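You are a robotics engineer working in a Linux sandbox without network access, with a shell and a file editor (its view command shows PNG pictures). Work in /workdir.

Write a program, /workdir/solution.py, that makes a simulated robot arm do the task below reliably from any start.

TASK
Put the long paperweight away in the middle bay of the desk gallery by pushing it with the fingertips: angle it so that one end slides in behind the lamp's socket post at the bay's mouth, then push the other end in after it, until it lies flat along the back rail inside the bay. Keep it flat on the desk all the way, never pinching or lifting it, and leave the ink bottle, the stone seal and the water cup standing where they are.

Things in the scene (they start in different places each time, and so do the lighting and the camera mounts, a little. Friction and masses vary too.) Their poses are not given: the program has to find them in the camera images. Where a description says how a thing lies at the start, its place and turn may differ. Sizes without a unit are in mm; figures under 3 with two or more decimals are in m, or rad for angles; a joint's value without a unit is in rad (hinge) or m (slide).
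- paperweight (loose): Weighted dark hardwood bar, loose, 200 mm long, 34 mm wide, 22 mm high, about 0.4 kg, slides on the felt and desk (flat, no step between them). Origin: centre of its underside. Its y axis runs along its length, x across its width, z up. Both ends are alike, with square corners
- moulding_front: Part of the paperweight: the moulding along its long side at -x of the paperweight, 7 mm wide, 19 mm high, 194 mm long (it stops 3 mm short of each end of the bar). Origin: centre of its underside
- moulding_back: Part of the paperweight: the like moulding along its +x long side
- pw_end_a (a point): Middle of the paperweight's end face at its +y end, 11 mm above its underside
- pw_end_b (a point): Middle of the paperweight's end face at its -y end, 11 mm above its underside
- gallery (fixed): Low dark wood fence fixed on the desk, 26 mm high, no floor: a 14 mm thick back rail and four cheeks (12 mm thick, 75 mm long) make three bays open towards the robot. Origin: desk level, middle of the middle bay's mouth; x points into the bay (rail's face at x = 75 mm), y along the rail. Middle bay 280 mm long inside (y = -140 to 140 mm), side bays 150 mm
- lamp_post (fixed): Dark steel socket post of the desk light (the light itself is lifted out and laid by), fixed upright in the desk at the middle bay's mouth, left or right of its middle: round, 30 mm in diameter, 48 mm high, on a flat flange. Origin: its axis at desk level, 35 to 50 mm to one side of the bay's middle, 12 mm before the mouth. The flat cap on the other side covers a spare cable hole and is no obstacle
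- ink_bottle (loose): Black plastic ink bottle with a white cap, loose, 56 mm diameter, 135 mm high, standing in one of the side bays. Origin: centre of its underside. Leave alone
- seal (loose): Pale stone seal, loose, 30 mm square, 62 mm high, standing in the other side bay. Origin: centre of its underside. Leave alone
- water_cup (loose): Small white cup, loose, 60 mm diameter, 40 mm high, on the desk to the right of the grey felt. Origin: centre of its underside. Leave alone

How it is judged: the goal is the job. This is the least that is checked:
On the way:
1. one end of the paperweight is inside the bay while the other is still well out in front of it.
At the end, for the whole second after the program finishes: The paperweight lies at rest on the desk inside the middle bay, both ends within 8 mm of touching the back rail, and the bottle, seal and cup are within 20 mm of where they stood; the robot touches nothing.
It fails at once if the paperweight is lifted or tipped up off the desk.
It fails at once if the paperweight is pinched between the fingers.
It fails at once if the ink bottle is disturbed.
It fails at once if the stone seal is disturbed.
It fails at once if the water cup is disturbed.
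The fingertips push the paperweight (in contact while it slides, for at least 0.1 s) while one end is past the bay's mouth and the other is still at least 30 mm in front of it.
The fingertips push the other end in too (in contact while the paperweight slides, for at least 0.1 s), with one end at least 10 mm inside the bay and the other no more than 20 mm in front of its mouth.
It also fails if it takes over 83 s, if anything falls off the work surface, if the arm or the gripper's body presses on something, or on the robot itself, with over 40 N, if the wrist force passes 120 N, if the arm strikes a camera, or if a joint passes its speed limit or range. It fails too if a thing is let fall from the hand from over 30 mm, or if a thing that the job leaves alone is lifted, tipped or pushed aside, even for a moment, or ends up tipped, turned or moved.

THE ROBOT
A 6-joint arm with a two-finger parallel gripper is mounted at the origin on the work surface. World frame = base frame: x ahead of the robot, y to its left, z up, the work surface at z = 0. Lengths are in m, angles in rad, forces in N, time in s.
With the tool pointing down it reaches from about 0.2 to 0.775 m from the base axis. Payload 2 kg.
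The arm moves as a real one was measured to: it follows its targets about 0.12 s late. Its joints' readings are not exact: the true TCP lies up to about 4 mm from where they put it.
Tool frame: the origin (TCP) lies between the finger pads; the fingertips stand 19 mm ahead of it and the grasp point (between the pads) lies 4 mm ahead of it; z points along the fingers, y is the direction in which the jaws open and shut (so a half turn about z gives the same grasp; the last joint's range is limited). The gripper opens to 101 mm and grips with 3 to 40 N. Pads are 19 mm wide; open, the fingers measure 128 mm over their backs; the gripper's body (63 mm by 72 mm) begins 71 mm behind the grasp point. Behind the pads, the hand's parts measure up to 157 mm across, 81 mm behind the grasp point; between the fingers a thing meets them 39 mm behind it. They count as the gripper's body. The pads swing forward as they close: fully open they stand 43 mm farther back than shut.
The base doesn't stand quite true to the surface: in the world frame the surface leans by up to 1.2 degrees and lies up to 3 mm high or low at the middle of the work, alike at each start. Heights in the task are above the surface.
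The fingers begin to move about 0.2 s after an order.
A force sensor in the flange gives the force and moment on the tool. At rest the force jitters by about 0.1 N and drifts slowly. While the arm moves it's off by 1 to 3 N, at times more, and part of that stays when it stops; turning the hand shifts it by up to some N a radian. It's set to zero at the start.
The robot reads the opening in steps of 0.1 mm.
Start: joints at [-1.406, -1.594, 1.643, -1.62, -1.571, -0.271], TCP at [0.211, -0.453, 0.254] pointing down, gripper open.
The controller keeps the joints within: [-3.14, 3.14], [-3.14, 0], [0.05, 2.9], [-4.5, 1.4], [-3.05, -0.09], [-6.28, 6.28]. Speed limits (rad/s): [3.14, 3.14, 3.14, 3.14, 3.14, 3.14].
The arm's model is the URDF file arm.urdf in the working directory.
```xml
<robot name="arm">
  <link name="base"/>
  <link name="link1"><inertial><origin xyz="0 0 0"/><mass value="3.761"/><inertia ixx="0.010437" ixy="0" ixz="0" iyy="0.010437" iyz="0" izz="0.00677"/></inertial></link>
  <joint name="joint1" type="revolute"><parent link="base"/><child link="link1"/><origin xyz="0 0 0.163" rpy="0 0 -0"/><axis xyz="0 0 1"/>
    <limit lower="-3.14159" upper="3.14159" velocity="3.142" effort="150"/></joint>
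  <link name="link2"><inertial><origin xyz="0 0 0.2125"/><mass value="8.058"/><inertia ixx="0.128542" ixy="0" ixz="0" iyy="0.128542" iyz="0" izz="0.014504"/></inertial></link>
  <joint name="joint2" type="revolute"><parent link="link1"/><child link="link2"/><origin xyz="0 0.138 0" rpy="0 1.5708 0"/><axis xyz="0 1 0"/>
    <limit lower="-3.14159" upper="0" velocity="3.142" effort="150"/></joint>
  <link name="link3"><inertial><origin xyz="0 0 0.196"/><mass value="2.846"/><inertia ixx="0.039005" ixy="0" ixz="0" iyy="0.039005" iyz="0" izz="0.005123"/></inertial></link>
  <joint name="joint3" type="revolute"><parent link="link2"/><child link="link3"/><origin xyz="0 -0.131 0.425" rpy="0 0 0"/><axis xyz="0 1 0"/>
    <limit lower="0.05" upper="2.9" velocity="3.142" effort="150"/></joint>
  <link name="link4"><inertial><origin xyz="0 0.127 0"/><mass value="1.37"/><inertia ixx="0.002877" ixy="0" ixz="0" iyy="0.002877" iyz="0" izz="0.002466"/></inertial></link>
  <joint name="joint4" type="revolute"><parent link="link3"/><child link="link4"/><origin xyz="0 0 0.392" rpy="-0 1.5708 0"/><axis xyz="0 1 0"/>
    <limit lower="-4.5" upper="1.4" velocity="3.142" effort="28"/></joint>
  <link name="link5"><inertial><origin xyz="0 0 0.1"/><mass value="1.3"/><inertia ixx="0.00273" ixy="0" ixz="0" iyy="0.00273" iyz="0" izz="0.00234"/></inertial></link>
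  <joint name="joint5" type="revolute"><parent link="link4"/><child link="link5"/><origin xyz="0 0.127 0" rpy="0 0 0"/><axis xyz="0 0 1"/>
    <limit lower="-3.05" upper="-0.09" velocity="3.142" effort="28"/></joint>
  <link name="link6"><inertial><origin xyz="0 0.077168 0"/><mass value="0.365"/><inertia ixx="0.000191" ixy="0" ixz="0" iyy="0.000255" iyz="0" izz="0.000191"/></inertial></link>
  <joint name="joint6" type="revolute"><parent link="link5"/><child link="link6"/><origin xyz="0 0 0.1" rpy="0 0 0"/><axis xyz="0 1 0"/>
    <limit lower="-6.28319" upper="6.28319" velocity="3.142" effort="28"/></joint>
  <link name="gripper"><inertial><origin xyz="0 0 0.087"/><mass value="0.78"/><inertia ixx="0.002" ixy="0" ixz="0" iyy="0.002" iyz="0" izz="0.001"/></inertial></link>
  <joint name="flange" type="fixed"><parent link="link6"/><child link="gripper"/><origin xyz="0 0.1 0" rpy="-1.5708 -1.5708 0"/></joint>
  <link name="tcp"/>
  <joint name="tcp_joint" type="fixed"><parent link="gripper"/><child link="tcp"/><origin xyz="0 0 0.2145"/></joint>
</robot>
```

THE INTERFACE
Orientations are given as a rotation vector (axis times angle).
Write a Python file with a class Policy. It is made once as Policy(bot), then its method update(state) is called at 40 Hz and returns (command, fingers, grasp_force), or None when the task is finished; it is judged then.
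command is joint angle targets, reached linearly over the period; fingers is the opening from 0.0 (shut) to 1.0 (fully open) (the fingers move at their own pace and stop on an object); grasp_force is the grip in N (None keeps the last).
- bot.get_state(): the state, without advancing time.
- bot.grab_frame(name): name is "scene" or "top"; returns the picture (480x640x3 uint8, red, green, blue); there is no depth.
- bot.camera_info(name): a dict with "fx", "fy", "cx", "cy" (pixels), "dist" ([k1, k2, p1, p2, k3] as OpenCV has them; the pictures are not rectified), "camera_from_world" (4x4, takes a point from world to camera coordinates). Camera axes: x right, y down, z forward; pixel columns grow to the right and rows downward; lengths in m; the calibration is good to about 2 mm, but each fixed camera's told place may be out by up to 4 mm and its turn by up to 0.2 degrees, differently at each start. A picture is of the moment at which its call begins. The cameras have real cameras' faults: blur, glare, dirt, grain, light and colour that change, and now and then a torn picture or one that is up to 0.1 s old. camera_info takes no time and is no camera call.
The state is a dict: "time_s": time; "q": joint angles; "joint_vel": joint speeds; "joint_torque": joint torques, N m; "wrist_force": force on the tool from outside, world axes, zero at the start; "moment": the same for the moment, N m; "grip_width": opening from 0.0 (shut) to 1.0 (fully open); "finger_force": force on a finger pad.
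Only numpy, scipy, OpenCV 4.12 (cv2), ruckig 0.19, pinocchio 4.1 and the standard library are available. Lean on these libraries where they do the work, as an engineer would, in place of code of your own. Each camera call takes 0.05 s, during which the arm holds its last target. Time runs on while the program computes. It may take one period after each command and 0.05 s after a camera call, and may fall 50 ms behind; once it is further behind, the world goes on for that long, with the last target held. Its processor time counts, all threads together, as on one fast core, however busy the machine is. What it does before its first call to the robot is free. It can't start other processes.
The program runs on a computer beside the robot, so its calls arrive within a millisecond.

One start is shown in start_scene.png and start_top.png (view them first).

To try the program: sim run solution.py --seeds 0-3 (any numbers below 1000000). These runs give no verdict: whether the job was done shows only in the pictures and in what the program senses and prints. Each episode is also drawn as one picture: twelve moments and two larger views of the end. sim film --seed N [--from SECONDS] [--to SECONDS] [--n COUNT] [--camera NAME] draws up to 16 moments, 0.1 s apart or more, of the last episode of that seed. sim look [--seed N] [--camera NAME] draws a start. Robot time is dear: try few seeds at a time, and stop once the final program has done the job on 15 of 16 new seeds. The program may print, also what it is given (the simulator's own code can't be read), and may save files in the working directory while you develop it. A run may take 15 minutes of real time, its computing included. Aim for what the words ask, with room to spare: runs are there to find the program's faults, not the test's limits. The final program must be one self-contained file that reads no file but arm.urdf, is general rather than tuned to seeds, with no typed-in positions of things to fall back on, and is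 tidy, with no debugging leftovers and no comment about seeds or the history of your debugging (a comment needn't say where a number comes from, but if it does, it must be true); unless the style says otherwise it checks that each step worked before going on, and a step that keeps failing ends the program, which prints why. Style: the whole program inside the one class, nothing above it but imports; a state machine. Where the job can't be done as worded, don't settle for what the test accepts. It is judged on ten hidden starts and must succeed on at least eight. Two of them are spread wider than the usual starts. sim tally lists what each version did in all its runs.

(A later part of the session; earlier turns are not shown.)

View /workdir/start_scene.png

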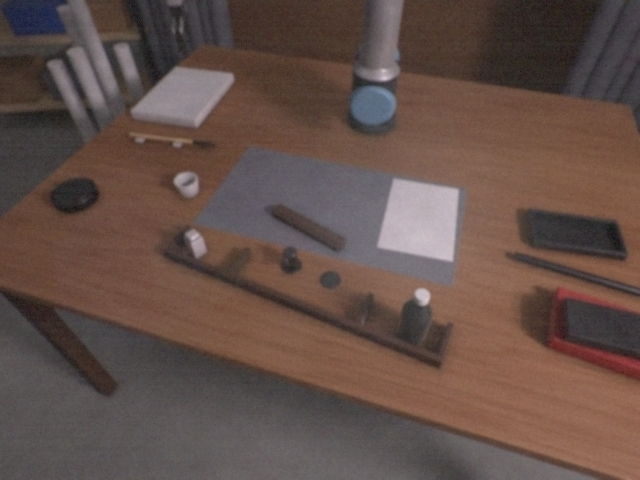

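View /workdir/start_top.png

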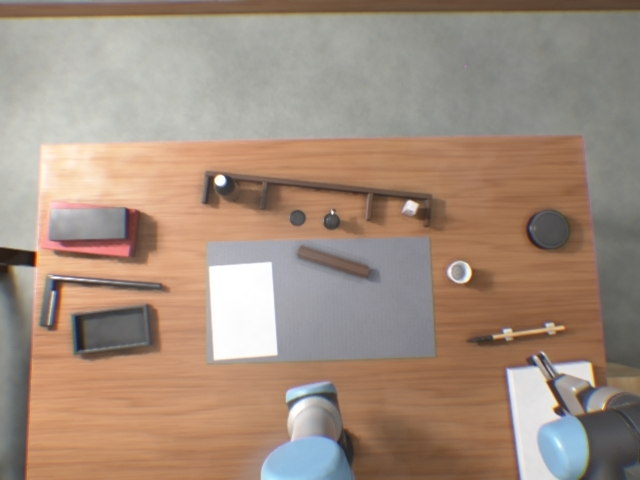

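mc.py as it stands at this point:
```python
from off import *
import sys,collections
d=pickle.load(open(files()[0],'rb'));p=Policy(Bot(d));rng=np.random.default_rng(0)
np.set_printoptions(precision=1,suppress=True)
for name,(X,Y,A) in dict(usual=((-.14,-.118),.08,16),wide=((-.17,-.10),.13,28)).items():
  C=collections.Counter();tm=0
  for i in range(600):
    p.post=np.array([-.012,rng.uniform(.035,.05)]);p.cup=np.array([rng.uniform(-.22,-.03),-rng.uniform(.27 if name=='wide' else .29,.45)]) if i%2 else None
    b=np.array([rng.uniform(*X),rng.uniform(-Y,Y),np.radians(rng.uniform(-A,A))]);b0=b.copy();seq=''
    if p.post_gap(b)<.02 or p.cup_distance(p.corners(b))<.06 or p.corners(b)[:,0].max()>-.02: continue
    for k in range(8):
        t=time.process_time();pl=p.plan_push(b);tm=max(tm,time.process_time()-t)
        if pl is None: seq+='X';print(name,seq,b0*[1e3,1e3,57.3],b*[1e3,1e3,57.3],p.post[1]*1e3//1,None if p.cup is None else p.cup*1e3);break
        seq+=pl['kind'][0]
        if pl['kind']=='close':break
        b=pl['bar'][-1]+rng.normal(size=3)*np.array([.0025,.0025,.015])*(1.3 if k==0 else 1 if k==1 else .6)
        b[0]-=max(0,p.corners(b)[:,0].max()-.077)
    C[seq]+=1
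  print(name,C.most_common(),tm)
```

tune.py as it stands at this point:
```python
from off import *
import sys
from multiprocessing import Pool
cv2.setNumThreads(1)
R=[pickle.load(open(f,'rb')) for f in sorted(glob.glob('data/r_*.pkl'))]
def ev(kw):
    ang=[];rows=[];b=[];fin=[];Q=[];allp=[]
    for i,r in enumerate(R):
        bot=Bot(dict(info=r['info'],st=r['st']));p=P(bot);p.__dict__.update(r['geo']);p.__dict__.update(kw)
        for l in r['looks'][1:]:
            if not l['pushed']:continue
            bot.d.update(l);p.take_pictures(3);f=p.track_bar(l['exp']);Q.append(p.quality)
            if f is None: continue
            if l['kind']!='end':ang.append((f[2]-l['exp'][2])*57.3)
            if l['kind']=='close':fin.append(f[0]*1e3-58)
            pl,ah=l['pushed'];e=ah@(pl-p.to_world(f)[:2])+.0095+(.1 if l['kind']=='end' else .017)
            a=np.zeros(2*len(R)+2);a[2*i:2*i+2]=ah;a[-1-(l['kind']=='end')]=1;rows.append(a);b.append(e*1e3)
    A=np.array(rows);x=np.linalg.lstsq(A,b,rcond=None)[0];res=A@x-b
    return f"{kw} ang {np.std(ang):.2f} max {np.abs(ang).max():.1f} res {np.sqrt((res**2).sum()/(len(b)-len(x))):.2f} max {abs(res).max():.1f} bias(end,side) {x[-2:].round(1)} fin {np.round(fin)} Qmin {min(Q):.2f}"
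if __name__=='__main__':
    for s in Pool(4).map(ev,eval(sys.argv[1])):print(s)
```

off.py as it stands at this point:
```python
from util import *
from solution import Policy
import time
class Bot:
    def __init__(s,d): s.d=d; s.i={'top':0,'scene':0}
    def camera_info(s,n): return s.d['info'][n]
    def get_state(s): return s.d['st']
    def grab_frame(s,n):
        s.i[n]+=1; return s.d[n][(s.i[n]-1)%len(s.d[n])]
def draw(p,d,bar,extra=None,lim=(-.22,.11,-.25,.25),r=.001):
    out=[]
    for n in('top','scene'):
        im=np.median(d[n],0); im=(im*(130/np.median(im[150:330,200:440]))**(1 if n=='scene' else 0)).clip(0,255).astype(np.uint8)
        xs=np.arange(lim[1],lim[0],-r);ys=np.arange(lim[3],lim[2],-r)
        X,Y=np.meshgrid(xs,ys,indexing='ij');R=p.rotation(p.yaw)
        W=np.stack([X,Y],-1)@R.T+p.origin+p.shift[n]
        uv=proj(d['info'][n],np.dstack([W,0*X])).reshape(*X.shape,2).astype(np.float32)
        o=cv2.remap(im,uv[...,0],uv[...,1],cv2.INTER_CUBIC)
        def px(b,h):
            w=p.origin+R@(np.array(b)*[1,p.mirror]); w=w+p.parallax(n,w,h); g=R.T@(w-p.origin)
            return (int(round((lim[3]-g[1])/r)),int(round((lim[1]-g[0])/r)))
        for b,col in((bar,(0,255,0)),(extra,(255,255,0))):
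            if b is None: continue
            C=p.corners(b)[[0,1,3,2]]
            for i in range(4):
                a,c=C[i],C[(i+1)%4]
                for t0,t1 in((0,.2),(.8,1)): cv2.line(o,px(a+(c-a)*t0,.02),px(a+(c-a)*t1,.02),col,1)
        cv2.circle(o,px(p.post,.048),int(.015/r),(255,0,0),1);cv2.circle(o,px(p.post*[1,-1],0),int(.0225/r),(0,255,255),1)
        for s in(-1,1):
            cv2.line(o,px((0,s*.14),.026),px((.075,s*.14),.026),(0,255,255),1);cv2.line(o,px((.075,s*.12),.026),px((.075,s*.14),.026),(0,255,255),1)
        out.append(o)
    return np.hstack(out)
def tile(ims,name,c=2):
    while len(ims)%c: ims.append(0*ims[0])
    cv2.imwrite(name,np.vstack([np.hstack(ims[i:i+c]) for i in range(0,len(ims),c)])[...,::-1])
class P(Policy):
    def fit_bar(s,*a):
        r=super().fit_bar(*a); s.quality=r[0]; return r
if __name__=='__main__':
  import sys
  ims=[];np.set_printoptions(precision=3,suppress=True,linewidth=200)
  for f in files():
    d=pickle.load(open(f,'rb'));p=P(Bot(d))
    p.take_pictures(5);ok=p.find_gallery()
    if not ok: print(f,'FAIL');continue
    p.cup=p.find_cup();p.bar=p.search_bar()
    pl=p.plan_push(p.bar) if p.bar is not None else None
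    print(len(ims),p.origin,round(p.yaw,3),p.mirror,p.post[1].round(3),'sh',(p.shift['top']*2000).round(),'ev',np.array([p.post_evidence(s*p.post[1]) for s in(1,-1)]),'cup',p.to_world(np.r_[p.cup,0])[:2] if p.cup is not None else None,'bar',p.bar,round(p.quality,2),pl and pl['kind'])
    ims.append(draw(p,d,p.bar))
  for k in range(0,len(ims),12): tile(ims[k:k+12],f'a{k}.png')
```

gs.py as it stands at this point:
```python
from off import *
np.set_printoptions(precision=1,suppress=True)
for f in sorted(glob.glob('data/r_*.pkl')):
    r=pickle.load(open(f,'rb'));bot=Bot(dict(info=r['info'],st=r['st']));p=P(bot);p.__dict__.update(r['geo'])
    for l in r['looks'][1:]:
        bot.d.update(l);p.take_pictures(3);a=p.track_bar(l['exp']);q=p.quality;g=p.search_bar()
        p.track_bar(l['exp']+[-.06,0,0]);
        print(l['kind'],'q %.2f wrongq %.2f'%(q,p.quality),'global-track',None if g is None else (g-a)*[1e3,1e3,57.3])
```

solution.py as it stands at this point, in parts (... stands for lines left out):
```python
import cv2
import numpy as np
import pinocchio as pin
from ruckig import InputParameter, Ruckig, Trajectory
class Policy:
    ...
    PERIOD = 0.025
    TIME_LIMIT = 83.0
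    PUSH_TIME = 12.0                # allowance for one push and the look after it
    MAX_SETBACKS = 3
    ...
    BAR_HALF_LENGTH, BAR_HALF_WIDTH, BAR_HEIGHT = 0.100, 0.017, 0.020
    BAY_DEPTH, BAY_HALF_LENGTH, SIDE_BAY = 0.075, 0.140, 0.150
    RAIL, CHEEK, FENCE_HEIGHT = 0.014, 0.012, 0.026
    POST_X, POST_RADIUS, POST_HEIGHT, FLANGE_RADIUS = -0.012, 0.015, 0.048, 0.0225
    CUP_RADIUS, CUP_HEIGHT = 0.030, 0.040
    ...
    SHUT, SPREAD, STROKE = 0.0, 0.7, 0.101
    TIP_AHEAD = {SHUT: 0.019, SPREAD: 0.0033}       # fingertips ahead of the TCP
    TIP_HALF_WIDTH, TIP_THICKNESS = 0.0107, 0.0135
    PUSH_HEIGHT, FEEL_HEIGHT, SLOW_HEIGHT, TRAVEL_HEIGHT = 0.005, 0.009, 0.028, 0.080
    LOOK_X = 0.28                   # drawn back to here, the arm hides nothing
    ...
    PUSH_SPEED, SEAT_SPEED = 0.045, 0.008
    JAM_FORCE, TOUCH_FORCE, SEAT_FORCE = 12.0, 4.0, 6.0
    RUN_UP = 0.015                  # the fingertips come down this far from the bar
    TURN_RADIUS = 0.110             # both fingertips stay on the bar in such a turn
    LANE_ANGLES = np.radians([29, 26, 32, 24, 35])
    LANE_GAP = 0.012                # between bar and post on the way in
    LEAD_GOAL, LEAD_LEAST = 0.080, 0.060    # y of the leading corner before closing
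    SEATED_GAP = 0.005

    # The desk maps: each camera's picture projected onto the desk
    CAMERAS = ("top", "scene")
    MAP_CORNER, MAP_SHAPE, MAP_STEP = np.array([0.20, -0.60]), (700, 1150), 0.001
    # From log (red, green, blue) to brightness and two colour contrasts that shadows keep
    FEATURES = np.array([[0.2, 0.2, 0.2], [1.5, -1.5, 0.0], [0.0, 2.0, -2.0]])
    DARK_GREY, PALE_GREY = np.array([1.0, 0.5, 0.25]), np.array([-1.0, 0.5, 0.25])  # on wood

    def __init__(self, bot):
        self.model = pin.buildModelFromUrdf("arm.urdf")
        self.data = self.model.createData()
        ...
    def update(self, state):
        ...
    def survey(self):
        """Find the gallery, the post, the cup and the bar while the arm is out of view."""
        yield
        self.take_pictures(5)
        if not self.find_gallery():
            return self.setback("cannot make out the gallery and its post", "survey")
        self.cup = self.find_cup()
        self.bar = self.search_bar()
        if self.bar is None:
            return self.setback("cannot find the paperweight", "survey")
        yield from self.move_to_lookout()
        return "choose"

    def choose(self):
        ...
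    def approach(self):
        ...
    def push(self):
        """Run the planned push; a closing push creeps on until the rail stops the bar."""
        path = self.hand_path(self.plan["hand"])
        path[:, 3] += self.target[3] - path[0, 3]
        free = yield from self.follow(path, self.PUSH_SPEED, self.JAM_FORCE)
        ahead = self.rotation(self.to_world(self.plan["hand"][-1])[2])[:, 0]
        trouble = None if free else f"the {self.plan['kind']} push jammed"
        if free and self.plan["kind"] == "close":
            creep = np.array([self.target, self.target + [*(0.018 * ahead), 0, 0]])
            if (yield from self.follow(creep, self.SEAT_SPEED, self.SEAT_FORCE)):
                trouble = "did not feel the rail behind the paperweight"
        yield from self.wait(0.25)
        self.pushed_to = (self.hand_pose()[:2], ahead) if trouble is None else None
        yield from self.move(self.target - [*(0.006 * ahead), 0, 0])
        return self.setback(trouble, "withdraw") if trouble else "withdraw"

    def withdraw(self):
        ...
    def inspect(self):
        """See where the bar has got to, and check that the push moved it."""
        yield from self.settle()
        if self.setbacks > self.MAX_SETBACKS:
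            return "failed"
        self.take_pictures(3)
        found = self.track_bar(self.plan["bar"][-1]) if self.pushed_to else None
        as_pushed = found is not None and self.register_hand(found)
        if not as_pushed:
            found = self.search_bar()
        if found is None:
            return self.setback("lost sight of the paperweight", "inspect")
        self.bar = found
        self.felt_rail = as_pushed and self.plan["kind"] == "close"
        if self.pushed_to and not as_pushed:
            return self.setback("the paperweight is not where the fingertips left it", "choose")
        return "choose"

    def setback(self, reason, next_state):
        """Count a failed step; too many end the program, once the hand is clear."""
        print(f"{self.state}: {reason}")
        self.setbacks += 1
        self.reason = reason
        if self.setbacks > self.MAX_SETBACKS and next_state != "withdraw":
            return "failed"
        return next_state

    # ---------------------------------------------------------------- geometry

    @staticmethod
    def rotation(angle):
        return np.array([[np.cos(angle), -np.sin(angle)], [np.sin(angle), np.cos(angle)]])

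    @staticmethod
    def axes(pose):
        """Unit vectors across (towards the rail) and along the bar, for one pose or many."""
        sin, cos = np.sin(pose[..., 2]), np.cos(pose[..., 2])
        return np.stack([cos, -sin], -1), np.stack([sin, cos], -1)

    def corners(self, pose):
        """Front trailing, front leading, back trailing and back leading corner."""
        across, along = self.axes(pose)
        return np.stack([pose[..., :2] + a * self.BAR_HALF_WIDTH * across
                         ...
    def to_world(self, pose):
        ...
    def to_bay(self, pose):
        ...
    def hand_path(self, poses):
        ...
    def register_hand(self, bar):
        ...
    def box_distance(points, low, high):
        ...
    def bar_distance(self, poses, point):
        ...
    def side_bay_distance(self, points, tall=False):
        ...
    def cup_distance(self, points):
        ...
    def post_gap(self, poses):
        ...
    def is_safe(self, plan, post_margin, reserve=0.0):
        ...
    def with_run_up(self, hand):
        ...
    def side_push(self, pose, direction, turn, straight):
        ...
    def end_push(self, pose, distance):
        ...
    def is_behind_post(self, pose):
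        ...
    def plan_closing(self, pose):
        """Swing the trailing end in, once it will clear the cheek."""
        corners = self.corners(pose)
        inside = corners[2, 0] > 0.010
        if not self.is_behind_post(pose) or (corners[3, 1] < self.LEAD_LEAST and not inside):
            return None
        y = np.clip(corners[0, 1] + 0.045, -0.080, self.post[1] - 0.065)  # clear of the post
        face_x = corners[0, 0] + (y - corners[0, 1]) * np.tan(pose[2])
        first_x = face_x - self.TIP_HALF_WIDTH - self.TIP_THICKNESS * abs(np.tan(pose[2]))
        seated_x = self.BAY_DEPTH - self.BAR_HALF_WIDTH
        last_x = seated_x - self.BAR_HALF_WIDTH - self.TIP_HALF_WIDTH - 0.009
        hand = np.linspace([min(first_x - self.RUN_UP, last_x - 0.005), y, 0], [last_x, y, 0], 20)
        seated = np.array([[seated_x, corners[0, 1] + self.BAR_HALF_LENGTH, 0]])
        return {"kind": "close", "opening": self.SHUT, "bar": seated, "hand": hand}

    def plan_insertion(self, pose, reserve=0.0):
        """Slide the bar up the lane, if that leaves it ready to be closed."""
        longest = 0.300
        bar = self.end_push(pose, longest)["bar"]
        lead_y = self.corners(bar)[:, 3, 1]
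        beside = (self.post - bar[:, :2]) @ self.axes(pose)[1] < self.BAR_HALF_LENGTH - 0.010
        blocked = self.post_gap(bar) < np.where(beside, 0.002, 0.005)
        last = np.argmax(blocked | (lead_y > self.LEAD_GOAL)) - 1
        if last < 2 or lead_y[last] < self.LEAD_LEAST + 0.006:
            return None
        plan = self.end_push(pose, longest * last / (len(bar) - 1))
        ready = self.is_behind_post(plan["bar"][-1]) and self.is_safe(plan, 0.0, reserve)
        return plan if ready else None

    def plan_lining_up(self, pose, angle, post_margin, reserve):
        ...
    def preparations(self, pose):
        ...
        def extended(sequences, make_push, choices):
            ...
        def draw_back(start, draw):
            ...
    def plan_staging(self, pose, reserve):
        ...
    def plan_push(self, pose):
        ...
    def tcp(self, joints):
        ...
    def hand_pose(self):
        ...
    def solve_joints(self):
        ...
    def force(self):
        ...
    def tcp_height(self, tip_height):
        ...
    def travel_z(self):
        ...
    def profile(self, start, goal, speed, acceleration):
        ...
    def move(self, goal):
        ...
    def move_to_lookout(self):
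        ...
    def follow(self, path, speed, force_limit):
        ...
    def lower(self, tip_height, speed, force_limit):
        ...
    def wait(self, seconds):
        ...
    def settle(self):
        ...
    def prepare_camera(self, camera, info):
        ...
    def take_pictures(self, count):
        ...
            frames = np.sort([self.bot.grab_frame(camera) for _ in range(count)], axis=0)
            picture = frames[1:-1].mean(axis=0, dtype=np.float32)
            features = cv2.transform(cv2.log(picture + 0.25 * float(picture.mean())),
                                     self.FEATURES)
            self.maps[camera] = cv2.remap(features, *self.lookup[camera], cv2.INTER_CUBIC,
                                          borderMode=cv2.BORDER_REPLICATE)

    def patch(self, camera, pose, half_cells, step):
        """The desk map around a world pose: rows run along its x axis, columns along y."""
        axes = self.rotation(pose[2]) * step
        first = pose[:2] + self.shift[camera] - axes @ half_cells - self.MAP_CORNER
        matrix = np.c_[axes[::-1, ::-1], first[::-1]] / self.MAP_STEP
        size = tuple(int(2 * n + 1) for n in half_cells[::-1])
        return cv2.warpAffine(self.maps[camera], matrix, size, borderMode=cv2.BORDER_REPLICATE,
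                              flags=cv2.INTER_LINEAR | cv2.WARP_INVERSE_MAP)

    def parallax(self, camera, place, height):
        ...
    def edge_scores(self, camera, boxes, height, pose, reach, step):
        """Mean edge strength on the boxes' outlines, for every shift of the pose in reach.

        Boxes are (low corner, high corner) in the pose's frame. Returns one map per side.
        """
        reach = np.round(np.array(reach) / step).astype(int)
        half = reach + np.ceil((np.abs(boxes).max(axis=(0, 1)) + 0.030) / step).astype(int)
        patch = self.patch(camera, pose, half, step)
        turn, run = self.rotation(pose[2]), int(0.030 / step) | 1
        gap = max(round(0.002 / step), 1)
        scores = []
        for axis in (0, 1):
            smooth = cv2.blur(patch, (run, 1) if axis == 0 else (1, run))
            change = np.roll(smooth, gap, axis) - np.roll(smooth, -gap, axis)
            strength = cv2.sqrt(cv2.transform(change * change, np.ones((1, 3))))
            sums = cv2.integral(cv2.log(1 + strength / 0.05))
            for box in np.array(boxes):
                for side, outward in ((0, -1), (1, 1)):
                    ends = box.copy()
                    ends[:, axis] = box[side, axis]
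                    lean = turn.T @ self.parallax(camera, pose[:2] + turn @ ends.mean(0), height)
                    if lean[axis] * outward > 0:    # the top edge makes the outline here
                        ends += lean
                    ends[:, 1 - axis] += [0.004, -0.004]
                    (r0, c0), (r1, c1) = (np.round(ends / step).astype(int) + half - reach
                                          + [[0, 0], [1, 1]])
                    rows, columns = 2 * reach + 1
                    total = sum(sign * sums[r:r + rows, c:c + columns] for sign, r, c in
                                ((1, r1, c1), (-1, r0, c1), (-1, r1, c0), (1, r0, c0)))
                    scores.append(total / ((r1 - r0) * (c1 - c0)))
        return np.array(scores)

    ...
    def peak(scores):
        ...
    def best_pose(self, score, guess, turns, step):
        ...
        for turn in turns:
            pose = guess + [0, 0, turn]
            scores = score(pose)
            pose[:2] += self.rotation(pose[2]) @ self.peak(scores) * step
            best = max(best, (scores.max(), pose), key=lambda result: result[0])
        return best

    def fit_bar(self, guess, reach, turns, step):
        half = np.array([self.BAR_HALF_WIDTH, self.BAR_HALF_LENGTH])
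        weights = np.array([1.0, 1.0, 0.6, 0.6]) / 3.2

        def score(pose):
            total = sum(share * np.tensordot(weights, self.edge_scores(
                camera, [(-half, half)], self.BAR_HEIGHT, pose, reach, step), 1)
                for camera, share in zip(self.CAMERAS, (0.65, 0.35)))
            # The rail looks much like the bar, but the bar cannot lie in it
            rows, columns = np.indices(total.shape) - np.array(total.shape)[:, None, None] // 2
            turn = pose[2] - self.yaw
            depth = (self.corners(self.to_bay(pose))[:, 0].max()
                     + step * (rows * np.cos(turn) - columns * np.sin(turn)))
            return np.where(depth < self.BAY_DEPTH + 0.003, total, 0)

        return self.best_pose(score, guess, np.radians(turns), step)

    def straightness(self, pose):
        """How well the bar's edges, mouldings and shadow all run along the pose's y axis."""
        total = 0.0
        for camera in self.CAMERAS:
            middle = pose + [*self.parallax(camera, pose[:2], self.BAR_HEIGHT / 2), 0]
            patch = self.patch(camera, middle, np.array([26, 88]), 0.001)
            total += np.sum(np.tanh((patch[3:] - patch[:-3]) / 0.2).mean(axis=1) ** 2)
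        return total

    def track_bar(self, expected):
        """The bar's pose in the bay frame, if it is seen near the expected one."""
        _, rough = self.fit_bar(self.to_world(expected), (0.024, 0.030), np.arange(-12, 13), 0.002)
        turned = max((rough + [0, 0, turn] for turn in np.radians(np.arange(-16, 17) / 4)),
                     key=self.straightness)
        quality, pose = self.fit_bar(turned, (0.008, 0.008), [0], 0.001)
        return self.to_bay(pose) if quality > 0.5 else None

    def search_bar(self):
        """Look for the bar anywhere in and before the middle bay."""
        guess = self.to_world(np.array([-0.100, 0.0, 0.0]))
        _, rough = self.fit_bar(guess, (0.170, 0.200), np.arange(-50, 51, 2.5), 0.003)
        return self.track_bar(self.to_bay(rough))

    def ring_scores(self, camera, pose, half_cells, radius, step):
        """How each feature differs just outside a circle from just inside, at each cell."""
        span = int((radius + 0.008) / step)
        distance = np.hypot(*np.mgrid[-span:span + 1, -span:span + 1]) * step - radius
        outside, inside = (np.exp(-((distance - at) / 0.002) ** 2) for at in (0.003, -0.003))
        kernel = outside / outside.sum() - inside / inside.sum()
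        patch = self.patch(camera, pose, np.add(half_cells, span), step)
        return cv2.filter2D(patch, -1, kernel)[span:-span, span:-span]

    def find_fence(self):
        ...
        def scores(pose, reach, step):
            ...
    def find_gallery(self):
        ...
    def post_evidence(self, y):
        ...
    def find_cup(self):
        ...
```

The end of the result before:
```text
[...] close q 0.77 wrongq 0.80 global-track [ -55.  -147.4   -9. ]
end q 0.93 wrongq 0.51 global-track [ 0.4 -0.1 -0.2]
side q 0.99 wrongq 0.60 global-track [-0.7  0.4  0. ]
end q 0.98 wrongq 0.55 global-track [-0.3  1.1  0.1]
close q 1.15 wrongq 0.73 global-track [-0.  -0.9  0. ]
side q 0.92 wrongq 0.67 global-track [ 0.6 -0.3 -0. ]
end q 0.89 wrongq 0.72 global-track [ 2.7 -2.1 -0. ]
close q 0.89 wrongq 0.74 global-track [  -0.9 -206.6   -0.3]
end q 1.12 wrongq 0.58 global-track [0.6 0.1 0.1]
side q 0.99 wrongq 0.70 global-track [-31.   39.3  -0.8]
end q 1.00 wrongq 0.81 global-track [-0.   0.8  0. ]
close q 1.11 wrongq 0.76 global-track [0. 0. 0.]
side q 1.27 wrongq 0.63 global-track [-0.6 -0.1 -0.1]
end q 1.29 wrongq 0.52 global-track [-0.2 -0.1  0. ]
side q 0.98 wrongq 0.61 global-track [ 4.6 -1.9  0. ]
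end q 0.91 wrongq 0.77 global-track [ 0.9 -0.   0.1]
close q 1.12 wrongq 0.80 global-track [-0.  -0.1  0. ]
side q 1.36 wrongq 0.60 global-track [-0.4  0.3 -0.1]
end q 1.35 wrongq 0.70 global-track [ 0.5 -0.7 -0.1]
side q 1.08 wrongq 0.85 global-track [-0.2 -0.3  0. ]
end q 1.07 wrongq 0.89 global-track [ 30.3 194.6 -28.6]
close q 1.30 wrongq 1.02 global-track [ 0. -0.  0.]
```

```bash
cd /workdir; python - <<'E'
s=open('solution.py').read()
def between(a,b,new):
    global s
    i=s.index(a);j=s.index(b,i);s=s[:i]+new+s[j:]
between("    def fit_bar","    def straightness",'''    def darkness_scores(self, camera, pose, reach, step):
        """How much of a bar-sized area is darker than the desk, for every shift in reach."""
        border = int(0.105 / step)
        middle = pose + [*self.parallax(camera, pose[:2], self.BAR_HEIGHT / 2), 0]
        brightness = self.patch(camera, middle, self.cells(reach, step) + border, step)[..., 0]
        darkness = cv2.morphologyEx(cv2.blur(brightness, (3, 3)), cv2.MORPH_BLACKHAT,
                                    np.ones((int(0.075 / step) | 1, 1), np.uint8))
        inside = cv2.blur(np.tanh(darkness / 0.15), (int(0.190 / step) | 1, int(0.024 / step) | 1))
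        return inside[border:-border, border:-border]

    def overlaps_fence(self, pose, reach, step):
        """For every shift in reach, whether the bar would lie in the rail or a side bay."""
        cells = self.cells(reach, step)
        shifts = (np.moveaxis(np.indices(2 * cells + 1), 0, -1) - cells) * step
        shifts = shifts @ self.rotation(pose[2] - self.yaw).T * [1, self.mirror]
        overlaps, slack = False, 0.003
        for corner in self.corners(self.to_bay(pose)):
            x, y = np.moveaxis(corner + shifts, -1, 0)
            beside = np.abs(y) > self.BAY_HALF_LENGTH + slack
            overlaps = overlaps | (x > np.where(beside, 0, self.BAY_DEPTH) + slack)
        return overlaps

    def fit_bar(self, guess, reach, turns, step):
        """The world pose, and its score, where both cameras best see a dark bar's outline."""
        half = np.array([self.BAR_HALF_WIDTH, self.BAR_HALF_LENGTH])
        weights = np.array([0.3, 0.3, 0.2, 0.2])    # long sides, ends

        def score(pose):
            total = 0.0
            for camera, share in zip(self.CAMERAS, (0.65, 0.35)):
                edges = self.edge_scores(camera, [(-half, half)], self.BAR_HEIGHT,
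                                         pose, reach, step)
                total += share * (np.tensordot(weights, edges, 1)
                                  + 0.8 * self.darkness_scores(camera, pose, reach, step))
            return np.where(self.overlaps_fence(pose, reach, step), 0, total)

        return self.best_pose(score, guess, np.radians(turns), step)

''')
s=s.replace("        reach = np.round(np.array(reach) / step).astype(int)\n","        reach = self.cells(reach, step)\n")
s=s.replace('''    def patch(self''','''    @staticmethod
    def cells(lengths, step):
        return np.round(np.array(lengths) / step).astype(int)

    def patch(self''')
s=s.replace("(np.round(ends / step).astype(int) + half - reach\n                                          + [[0, 0], [1, 1]])","self.cells(ends, step) + half - reach + [[0], [1]]")
s=s.replace("quality > 0.5 else","quality > 0.8 else")
s=s.replace("(0.170, 0.200), np.arange(-50, 51, 2.5), 0.003","(0.170, 0.200), np.arange(-50, 51, 2.0), 0.003")
open('solution.py','w').write(s)
E
time python gs.py; OMP_NUM_THREADS=1 python tune.py "[{}]"; python off.py | sed 's/.*bar/bar/' | paste - - -
```

```text
end q 1.95 wrongq 0.83 global-track [-0.3  0.8  0. ]
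side q 1.74 wrongq 0.98 global-track [0.5 0.1 0. ]
end q 1.17 wrongq 0.79 global-track [-22.7 -48.4 -33.1]
close q 1.23 wrongq 1.07 global-track [-0.  -0.1  0. ]
end q 1.38 wrongq 0.92 global-track [189.8  32.8  -9.2]
side q 1.53 wrongq 1.26 global-track [-0.3  0.3 -0. ]
end q 1.33 wrongq 1.13 global-track [ 41.6 -50.4 -25.6]
close q 1.48 wrongq 1.28 global-track [-0.  -0.9  0. ]
side q 1.50 wrongq 1.23 global-track [ 0.6 -0.3 -0. ]
end q 1.31 wrongq 1.07 global-track [-0.3 -0.3 -0. ]
close q 1.46 wrongq 1.09 global-track [-0.  -0.6  0. ]
end q 1.73 wrongq 0.72 global-track [-0.4 -0.1  0.1]
side q 1.58 wrongq 1.20 global-track [-0.1  0.1 -0. ]
end q 1.43 wrongq 1.20 global-track [-0.1 -0.8  0. ]
close q 1.60 wrongq 1.29 global-track [0. 0. 0.]
side q 1.96 wrongq 0.99 global-track [-0.6 -0.1 -0.1]
end q 1.99 wrongq 0.76 global-track [-0.2 -0.1  0. ]
side q 1.66 wrongq 1.06 global-track [0.7 0.2 0. ]
end q 1.44 wrongq 1.23 global-track [-4.6  1.8  0.1]
close q 1.74 wrongq 1.22 global-track [-0.  -0.1  0. ]
side q 2.08 wrongq 0.84 global-track [ 0.6  0.3 -0.1]
end q 2.07 wrongq 0.94 global-track [ 0.5 -0.7 -0.1]
side q 1.77 wrongq 1.18 global-track [-0.8 -0.3  0. ]
end q 1.60 wrongq 1.17 global-track [ 0.3  0.3 -0.1]
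close q 1.95 wrongq 1.37 global-track [ 0. -0.  0.]
{} ang 0.76 max 1.3 res 1.32 max 2.1 bias(end,side) [-1.3 -1.8] fin [ 2.  2.  2.  1. -0.  1.] Qmin 1.17
bar [-0.131 -0.033 -0.192] 1.89 end	bar [ 0.06  -0.037  0.004] 1.56 close	bar [-0.127 -0.015 -0.236] 1.93 side
bar [-0.139  0.026 -0.183] 1.92 end	bar [-0.121 -0.045 -0.223] 1.89 side	bar [-0.13  -0.002 -0.244] 2.15 side
bar [-0.125  0.067 -0.227] 1.93 side	bar [-0.121 -0.052 -0.052] 1.8 end	bar [-0.137 -0.044 -0.127] 2.29 end
bar [-0.124 -0.064 -0.096] 1.95 side	bar [-0.122  0.044  0.179] 1.99 end	bar [-0.133  0.057  0.087] 1.07 end
bar [-0.139  0.053  0.061] 1.82 end	bar [-0.121  0.025 -0.127] 1.91 end	bar [-0.124 -0.017 -0.227] 2.0 side
bar [-0.129  0.06  -0.209] 2.05 side	bar [-0.137  0.023  0.109] 2.17 end	bar [-0.13  -0.023  0.017] 1.72 end
bar [-0.135  0.029  0.109] 2.08 end	bar [-0.122  0.044 -0.07 ] 2.1 end	bar [-0.131  0.011 -0.096] 1.84 end
bar [-0.137 -0.035  0.223] 1.91 side	bar [-0.138  0.072  0.079] 1.82 end	bar [-0.127  0.005 -0.031] 1.8 end
bar [-0.122 -0.066 -0.153] 1.66 side	bar [-0.137 -0.037 -0.157] 1.75 end	bar [-0.137  0.024  0.161] 1.64 end
bar [-0.139 -0.007 -0.061] 1.47 end	bar [-0.124  0.059 -0.083] 1.77 end	bar [-0.12  -0.069 -0.218] 1.26 end
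bar [-0.132 -0.003 -0.004] 1.62 end	bar [-0.125 -0.015 -0.179] 1.57 end	bar [-0.137 -0.005  0.009] 1.82 end
bar [-0.131  0.046 -0.109] 1.92 end	bar [-0.136 -0.045 -0.127] 1.61 end	bar [-0.135  0.027 -0.218] 1.69 side

real	0m54.199s
user	0m55.006s
sys	0m1.303s
```

```bash
cd /workdir; python - <<'E'
s=open('solution.py').read()
def rep(a,b,n=1):
    global s
    assert s.count(a)==n,a
    s=s.replace(a,b)
def between(a,b,new):
    global s
    i=s.index(a);j=s.index(b,i);s=s[:i]+new+s[j:]
between("    def overlaps_fence","    def straightness",'''    def out_of_bounds(self, pose, reach, step):
        """For every shift in reach, whether the bar cannot be there.

        It cannot lie in the rail or a side bay, and it starts in front of the mouth.
        """
        cells = self.cells(reach, step)
        shifts = (np.moveaxis(np.indices(2 * cells + 1), 0, -1) - cells) * step
        shifts = shifts @ self.rotation(pose[2] - self.yaw).T * [1, self.mirror]
        deepest = 0.0 if self.bar is None else self.BAY_DEPTH
        out, slack = False, 0.003
        for corner in self.corners(self.to_bay(pose)):
            x, y = np.moveaxis(corner + shifts, -1, 0)
            beside = np.abs(y) > self.BAY_HALF_LENGTH + slack
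            out = out | (x > np.where(beside, 0.0, deepest) + slack)
        return out

    def fit_bar(self, guess, reach, turns, step, darkness_weight=0.6):
        """The score and world pose at which both cameras best see a dark bar's outline."""
        half = np.array([self.BAR_HALF_WIDTH, self.BAR_HALF_LENGTH])
        weights = np.array([0.3, 0.3, 0.2, 0.2])    # long sides, ends

        def score(pose):
            total = 0.0
            for camera, share in zip(self.CAMERAS, (0.65, 0.35)):
                edges = self.edge_scores(camera, [(-half, half)], self.BAR_HEIGHT,
                                         pose, reach, step)
                darkness = self.darkness_scores(camera, pose, reach, step)
                total += share * (np.tensordot(weights, edges, 1) + darkness_weight * darkness)
            return np.where(self.out_of_bounds(pose, reach, step), 0, total)

        return self.best_pose(score, guess, np.radians(turns), step)

''')
between("    def track_bar","    def ring_scores",'''    def track_bar(self, expected):
        """The score and bay-frame pose of the bar near where it is expected."""
        score, rough = self.fit_bar(self.to_world(expected), (0.024, 0.030),
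                                    np.arange(-12, 13), 0.002)
        turned = max((rough + [0, 0, turn] for turn in np.radians(np.arange(-16, 17) / 4)),
                     key=self.straightness)
        _, pose = self.fit_bar(turned, (0.006, 0.006), [0], 0.001, darkness_weight=0.0)
        return score, self.to_bay(pose)

    def search_bar(self):
        """The score and bay-frame pose of the bar anywhere in or before the middle bay."""
        before_bay = self.to_world(np.array([-0.100, 0.0, 0.0]))
        _, rough = self.fit_bar(before_bay, (0.170, 0.200), np.arange(-50, 51, 2), 0.003)
        return self.track_bar(self.to_bay(rough))

''')
rep('''        self.bar = self.search_bar()
        if self.bar is None:
            return self.setback("cannot find the paperweight", "survey")
''','''        score, found = self.search_bar()
        if score < self.LEAST_SCORE:
            return self.setback("cannot find the paperweight", "survey")
        self.bar = found
''')
between('''        found = self.track_bar(self.plan''',"    def setback",'''        score, found = self.track_bar(self.bar)
        as_pushed = self.pushed_to and score >= self.LEAST_SCORE and self.register_hand(found)
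        if not as_pushed:
            wide_score, wide_found = self.search_bar()
            if wide_score > 1.15 * score:
                score, found = wide_score, wide_found
        if score < self.LEAST_SCORE:
            return self.setback("lost sight of the paperweight", "inspect")
        self.bar = found
        self.felt_rail = as_pushed and self.plan["kind"] == "close"
        if self.pushed_to and not as_pushed:
            return self.setback("the paperweight is not where the fingertips left it", "choose")
        return "choose"

''')
rep('''        self.pushed_to = (self.hand_pose()[:2], ahead) if trouble is None else None
''','''        place = self.hand_pose()[:2]
        progress = np.linalg.norm(path[1:, :2] - place, axis=1).argmin()
        self.bar = self.plan["bar"][progress]       # expected, until it is seen again
        self.pushed_to = None if trouble else (place, ahead)
''')
between('''        hand = np.linspace([min(first_x''',"    def plan_insertion",'''        hand = np.linspace([min(first_x, last_x), y, 0], [last_x, y, 0], 20)
        bar = np.linspace(pose, [seated_x, corners[0, 1] + self.BAR_HALF_LENGTH, 0], 20)
        return {"kind": "close", "opening": self.SHUT, "bar": bar, "hand": self.with_run_up(hand)}

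''')
rep("    # From log (red","    LEAST_SCORE = 0.7               # for a fit to count as the bar\n    # From log (red")
open('solution.py','w').write(s)
E
python - <<'E'
import re
o=open('/workdir/off.py').read()
i=o.index("class P(");j=o.index("if __name__")
o=o[:i]+'''class P(Policy):
    def track_bar(s,*a):
        s.quality,r=super().track_bar(*a); return r
'''+o[j:]
open('/workdir/off.py','w').write(o)
E
sed -i "s/p.__dict__.update(r\['geo'\])/&;p.bar=0/" gs.py tune.py; sed -i "s/g=p.search_bar()/g=p.search_bar();g=g if p.quality>1.15*q else a/" gs.py
python gs.py | paste - -; OMP_NUM_THREADS=1 python tune.py "[{}]"; python off.py | sed 's/.*bar/bar/' | paste - - -; python mc.py | tail -3
```

View /workdir/a24.png

```text
end q 1.77 wrongq 0.55 global-track [0. 0. 0.]	side q 1.57 wrongq 0.63 global-track [0. 0. 0.]
end q 1.04 wrongq 0.61 global-track [0. 0. 0.]	close q 1.05 wrongq 0.98 global-track [0. 0. 0.]
end q 1.25 wrongq 0.66 global-track [0. 0. 0.]	side q 1.40 wrongq 0.97 global-track [0. 0. 0.]
end q 1.25 wrongq 0.85 global-track [0. 0. 0.]	close q 1.37 wrongq 0.96 global-track [0. 0. 0.]
side q 1.36 wrongq 0.96 global-track [0. 0. 0.]	end q 1.19 wrongq 0.89 global-track [0. 0. 0.]
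close q 1.32 wrongq 0.99 global-track [0. 0. 0.]	end q 1.57 wrongq 0.58 global-track [0. 0. 0.]
side q 1.43 wrongq 0.78 global-track [0. 0. 0.]	end q 1.32 wrongq 0.95 global-track [0. 0. 0.]
close q 1.47 wrongq 1.14 global-track [0. 0. 0.]	side q 1.80 wrongq 0.80 global-track [0. 0. 0.]
end q 1.83 wrongq 0.55 global-track [0. 0. 0.]	side q 1.50 wrongq 0.70 global-track [0. 0. 0.]
end q 1.33 wrongq 1.05 global-track [0. 0. 0.]	close q 1.57 wrongq 1.12 global-track [0. 0. 0.]
side q 1.90 wrongq 0.64 global-track [0. 0. 0.]	end q 1.86 wrongq 0.76 global-track [0. 0. 0.]
side q 1.61 wrongq 0.82 global-track [0. 0. 0.]	end q 1.46 wrongq 1.08 global-track [0. 0. 0.]
close q 1.79 wrongq 1.31 global-track [0. 0. 0.]	
{} ang 0.76 max 1.3 res 0.77 max 1.1 bias(end,side) [-1.3 -1.2] fin [ 2.  2.  2.  1. -0.  1.] Qmin 1.04
bar [-0.131 -0.033 -0.192] 1.72 end	bar [-0.124 -0.024  0.183] 1.17 end	bar [-0.127 -0.015 -0.236] 1.73 side
bar [-0.139  0.026 -0.183] 1.73 end	bar [-0.121 -0.045 -0.223] 1.7 side	bar [-0.13  -0.002 -0.244] 1.97 side
bar [-0.125  0.067 -0.227] 1.74 side	bar [-0.121 -0.052 -0.052] 1.61 end	bar [-0.137 -0.044 -0.127] 2.13 end
bar [-0.124 -0.064 -0.096] 1.76 side	bar [-0.122  0.044  0.179] 1.81 end	bar [-0.133  0.057  0.087] 0.98 end
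bar [-0.139  0.053  0.061] 1.68 end	bar [-0.121  0.025 -0.127] 1.72 end	bar [-0.124 -0.017 -0.227] 1.79 side
bar [-0.129  0.06  -0.209] 1.89 side	bar [-0.137  0.023  0.109] 1.99 end	bar [-0.137 -0.023  0.017] 1.58 end
bar [-0.136  0.029  0.109] 1.89 end	bar [-0.122  0.044 -0.07 ] 1.91 end	bar [-0.131  0.011 -0.096] 1.66 end
bar [-0.137 -0.035  0.223] 1.73 side	bar [-0.138  0.072  0.079] 1.68 end	bar [-0.127  0.005 -0.031] 1.64 end
bar [-0.123 -0.066 -0.153] 1.53 side	bar [-0.138 -0.037 -0.157] 1.57 end	bar [-0.137  0.022  0.161] 1.48 end
bar [-0.139 -0.007 -0.061] 1.31 end	bar [-0.124  0.059 -0.083] 1.56 end	bar [-0.12  -0.069 -0.218] 1.15 end
bar [-0.132 -0.003 -0.004] 1.49 end	bar [-0.125 -0.015 -0.179] 1.41 end	bar [-0.137 -0.005  0.009] 1.63 end
bar [-0.131  0.046 -0.109] 1.76 end	bar [-0.136 -0.045 -0.127] 1.45 end	bar [-0.135  0.027 -0.218] 1.55 side
wide X [-153.9   81.7   -2.3] [-153.9   81.7   -2.3] 44.0 [ -83.5 -270.1]
wide X [-116.3  -45.6    9.5] [-116.3  -45.6    9.5] 42.0 [ -78.7 -273.5]
wide [('esec', 277), ('sec', 167), ('sesec', 91), ('ssec', 47), ('essec', 4), ('X', 3), ('ssesec', 2), ('sessec', 1), ('esesec', 1), ('essesec', 1), ('sseeesec', 1), ('eesec', 1), ('sssesec', 1), ('sssec', 1)] 6.28268439499999
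```

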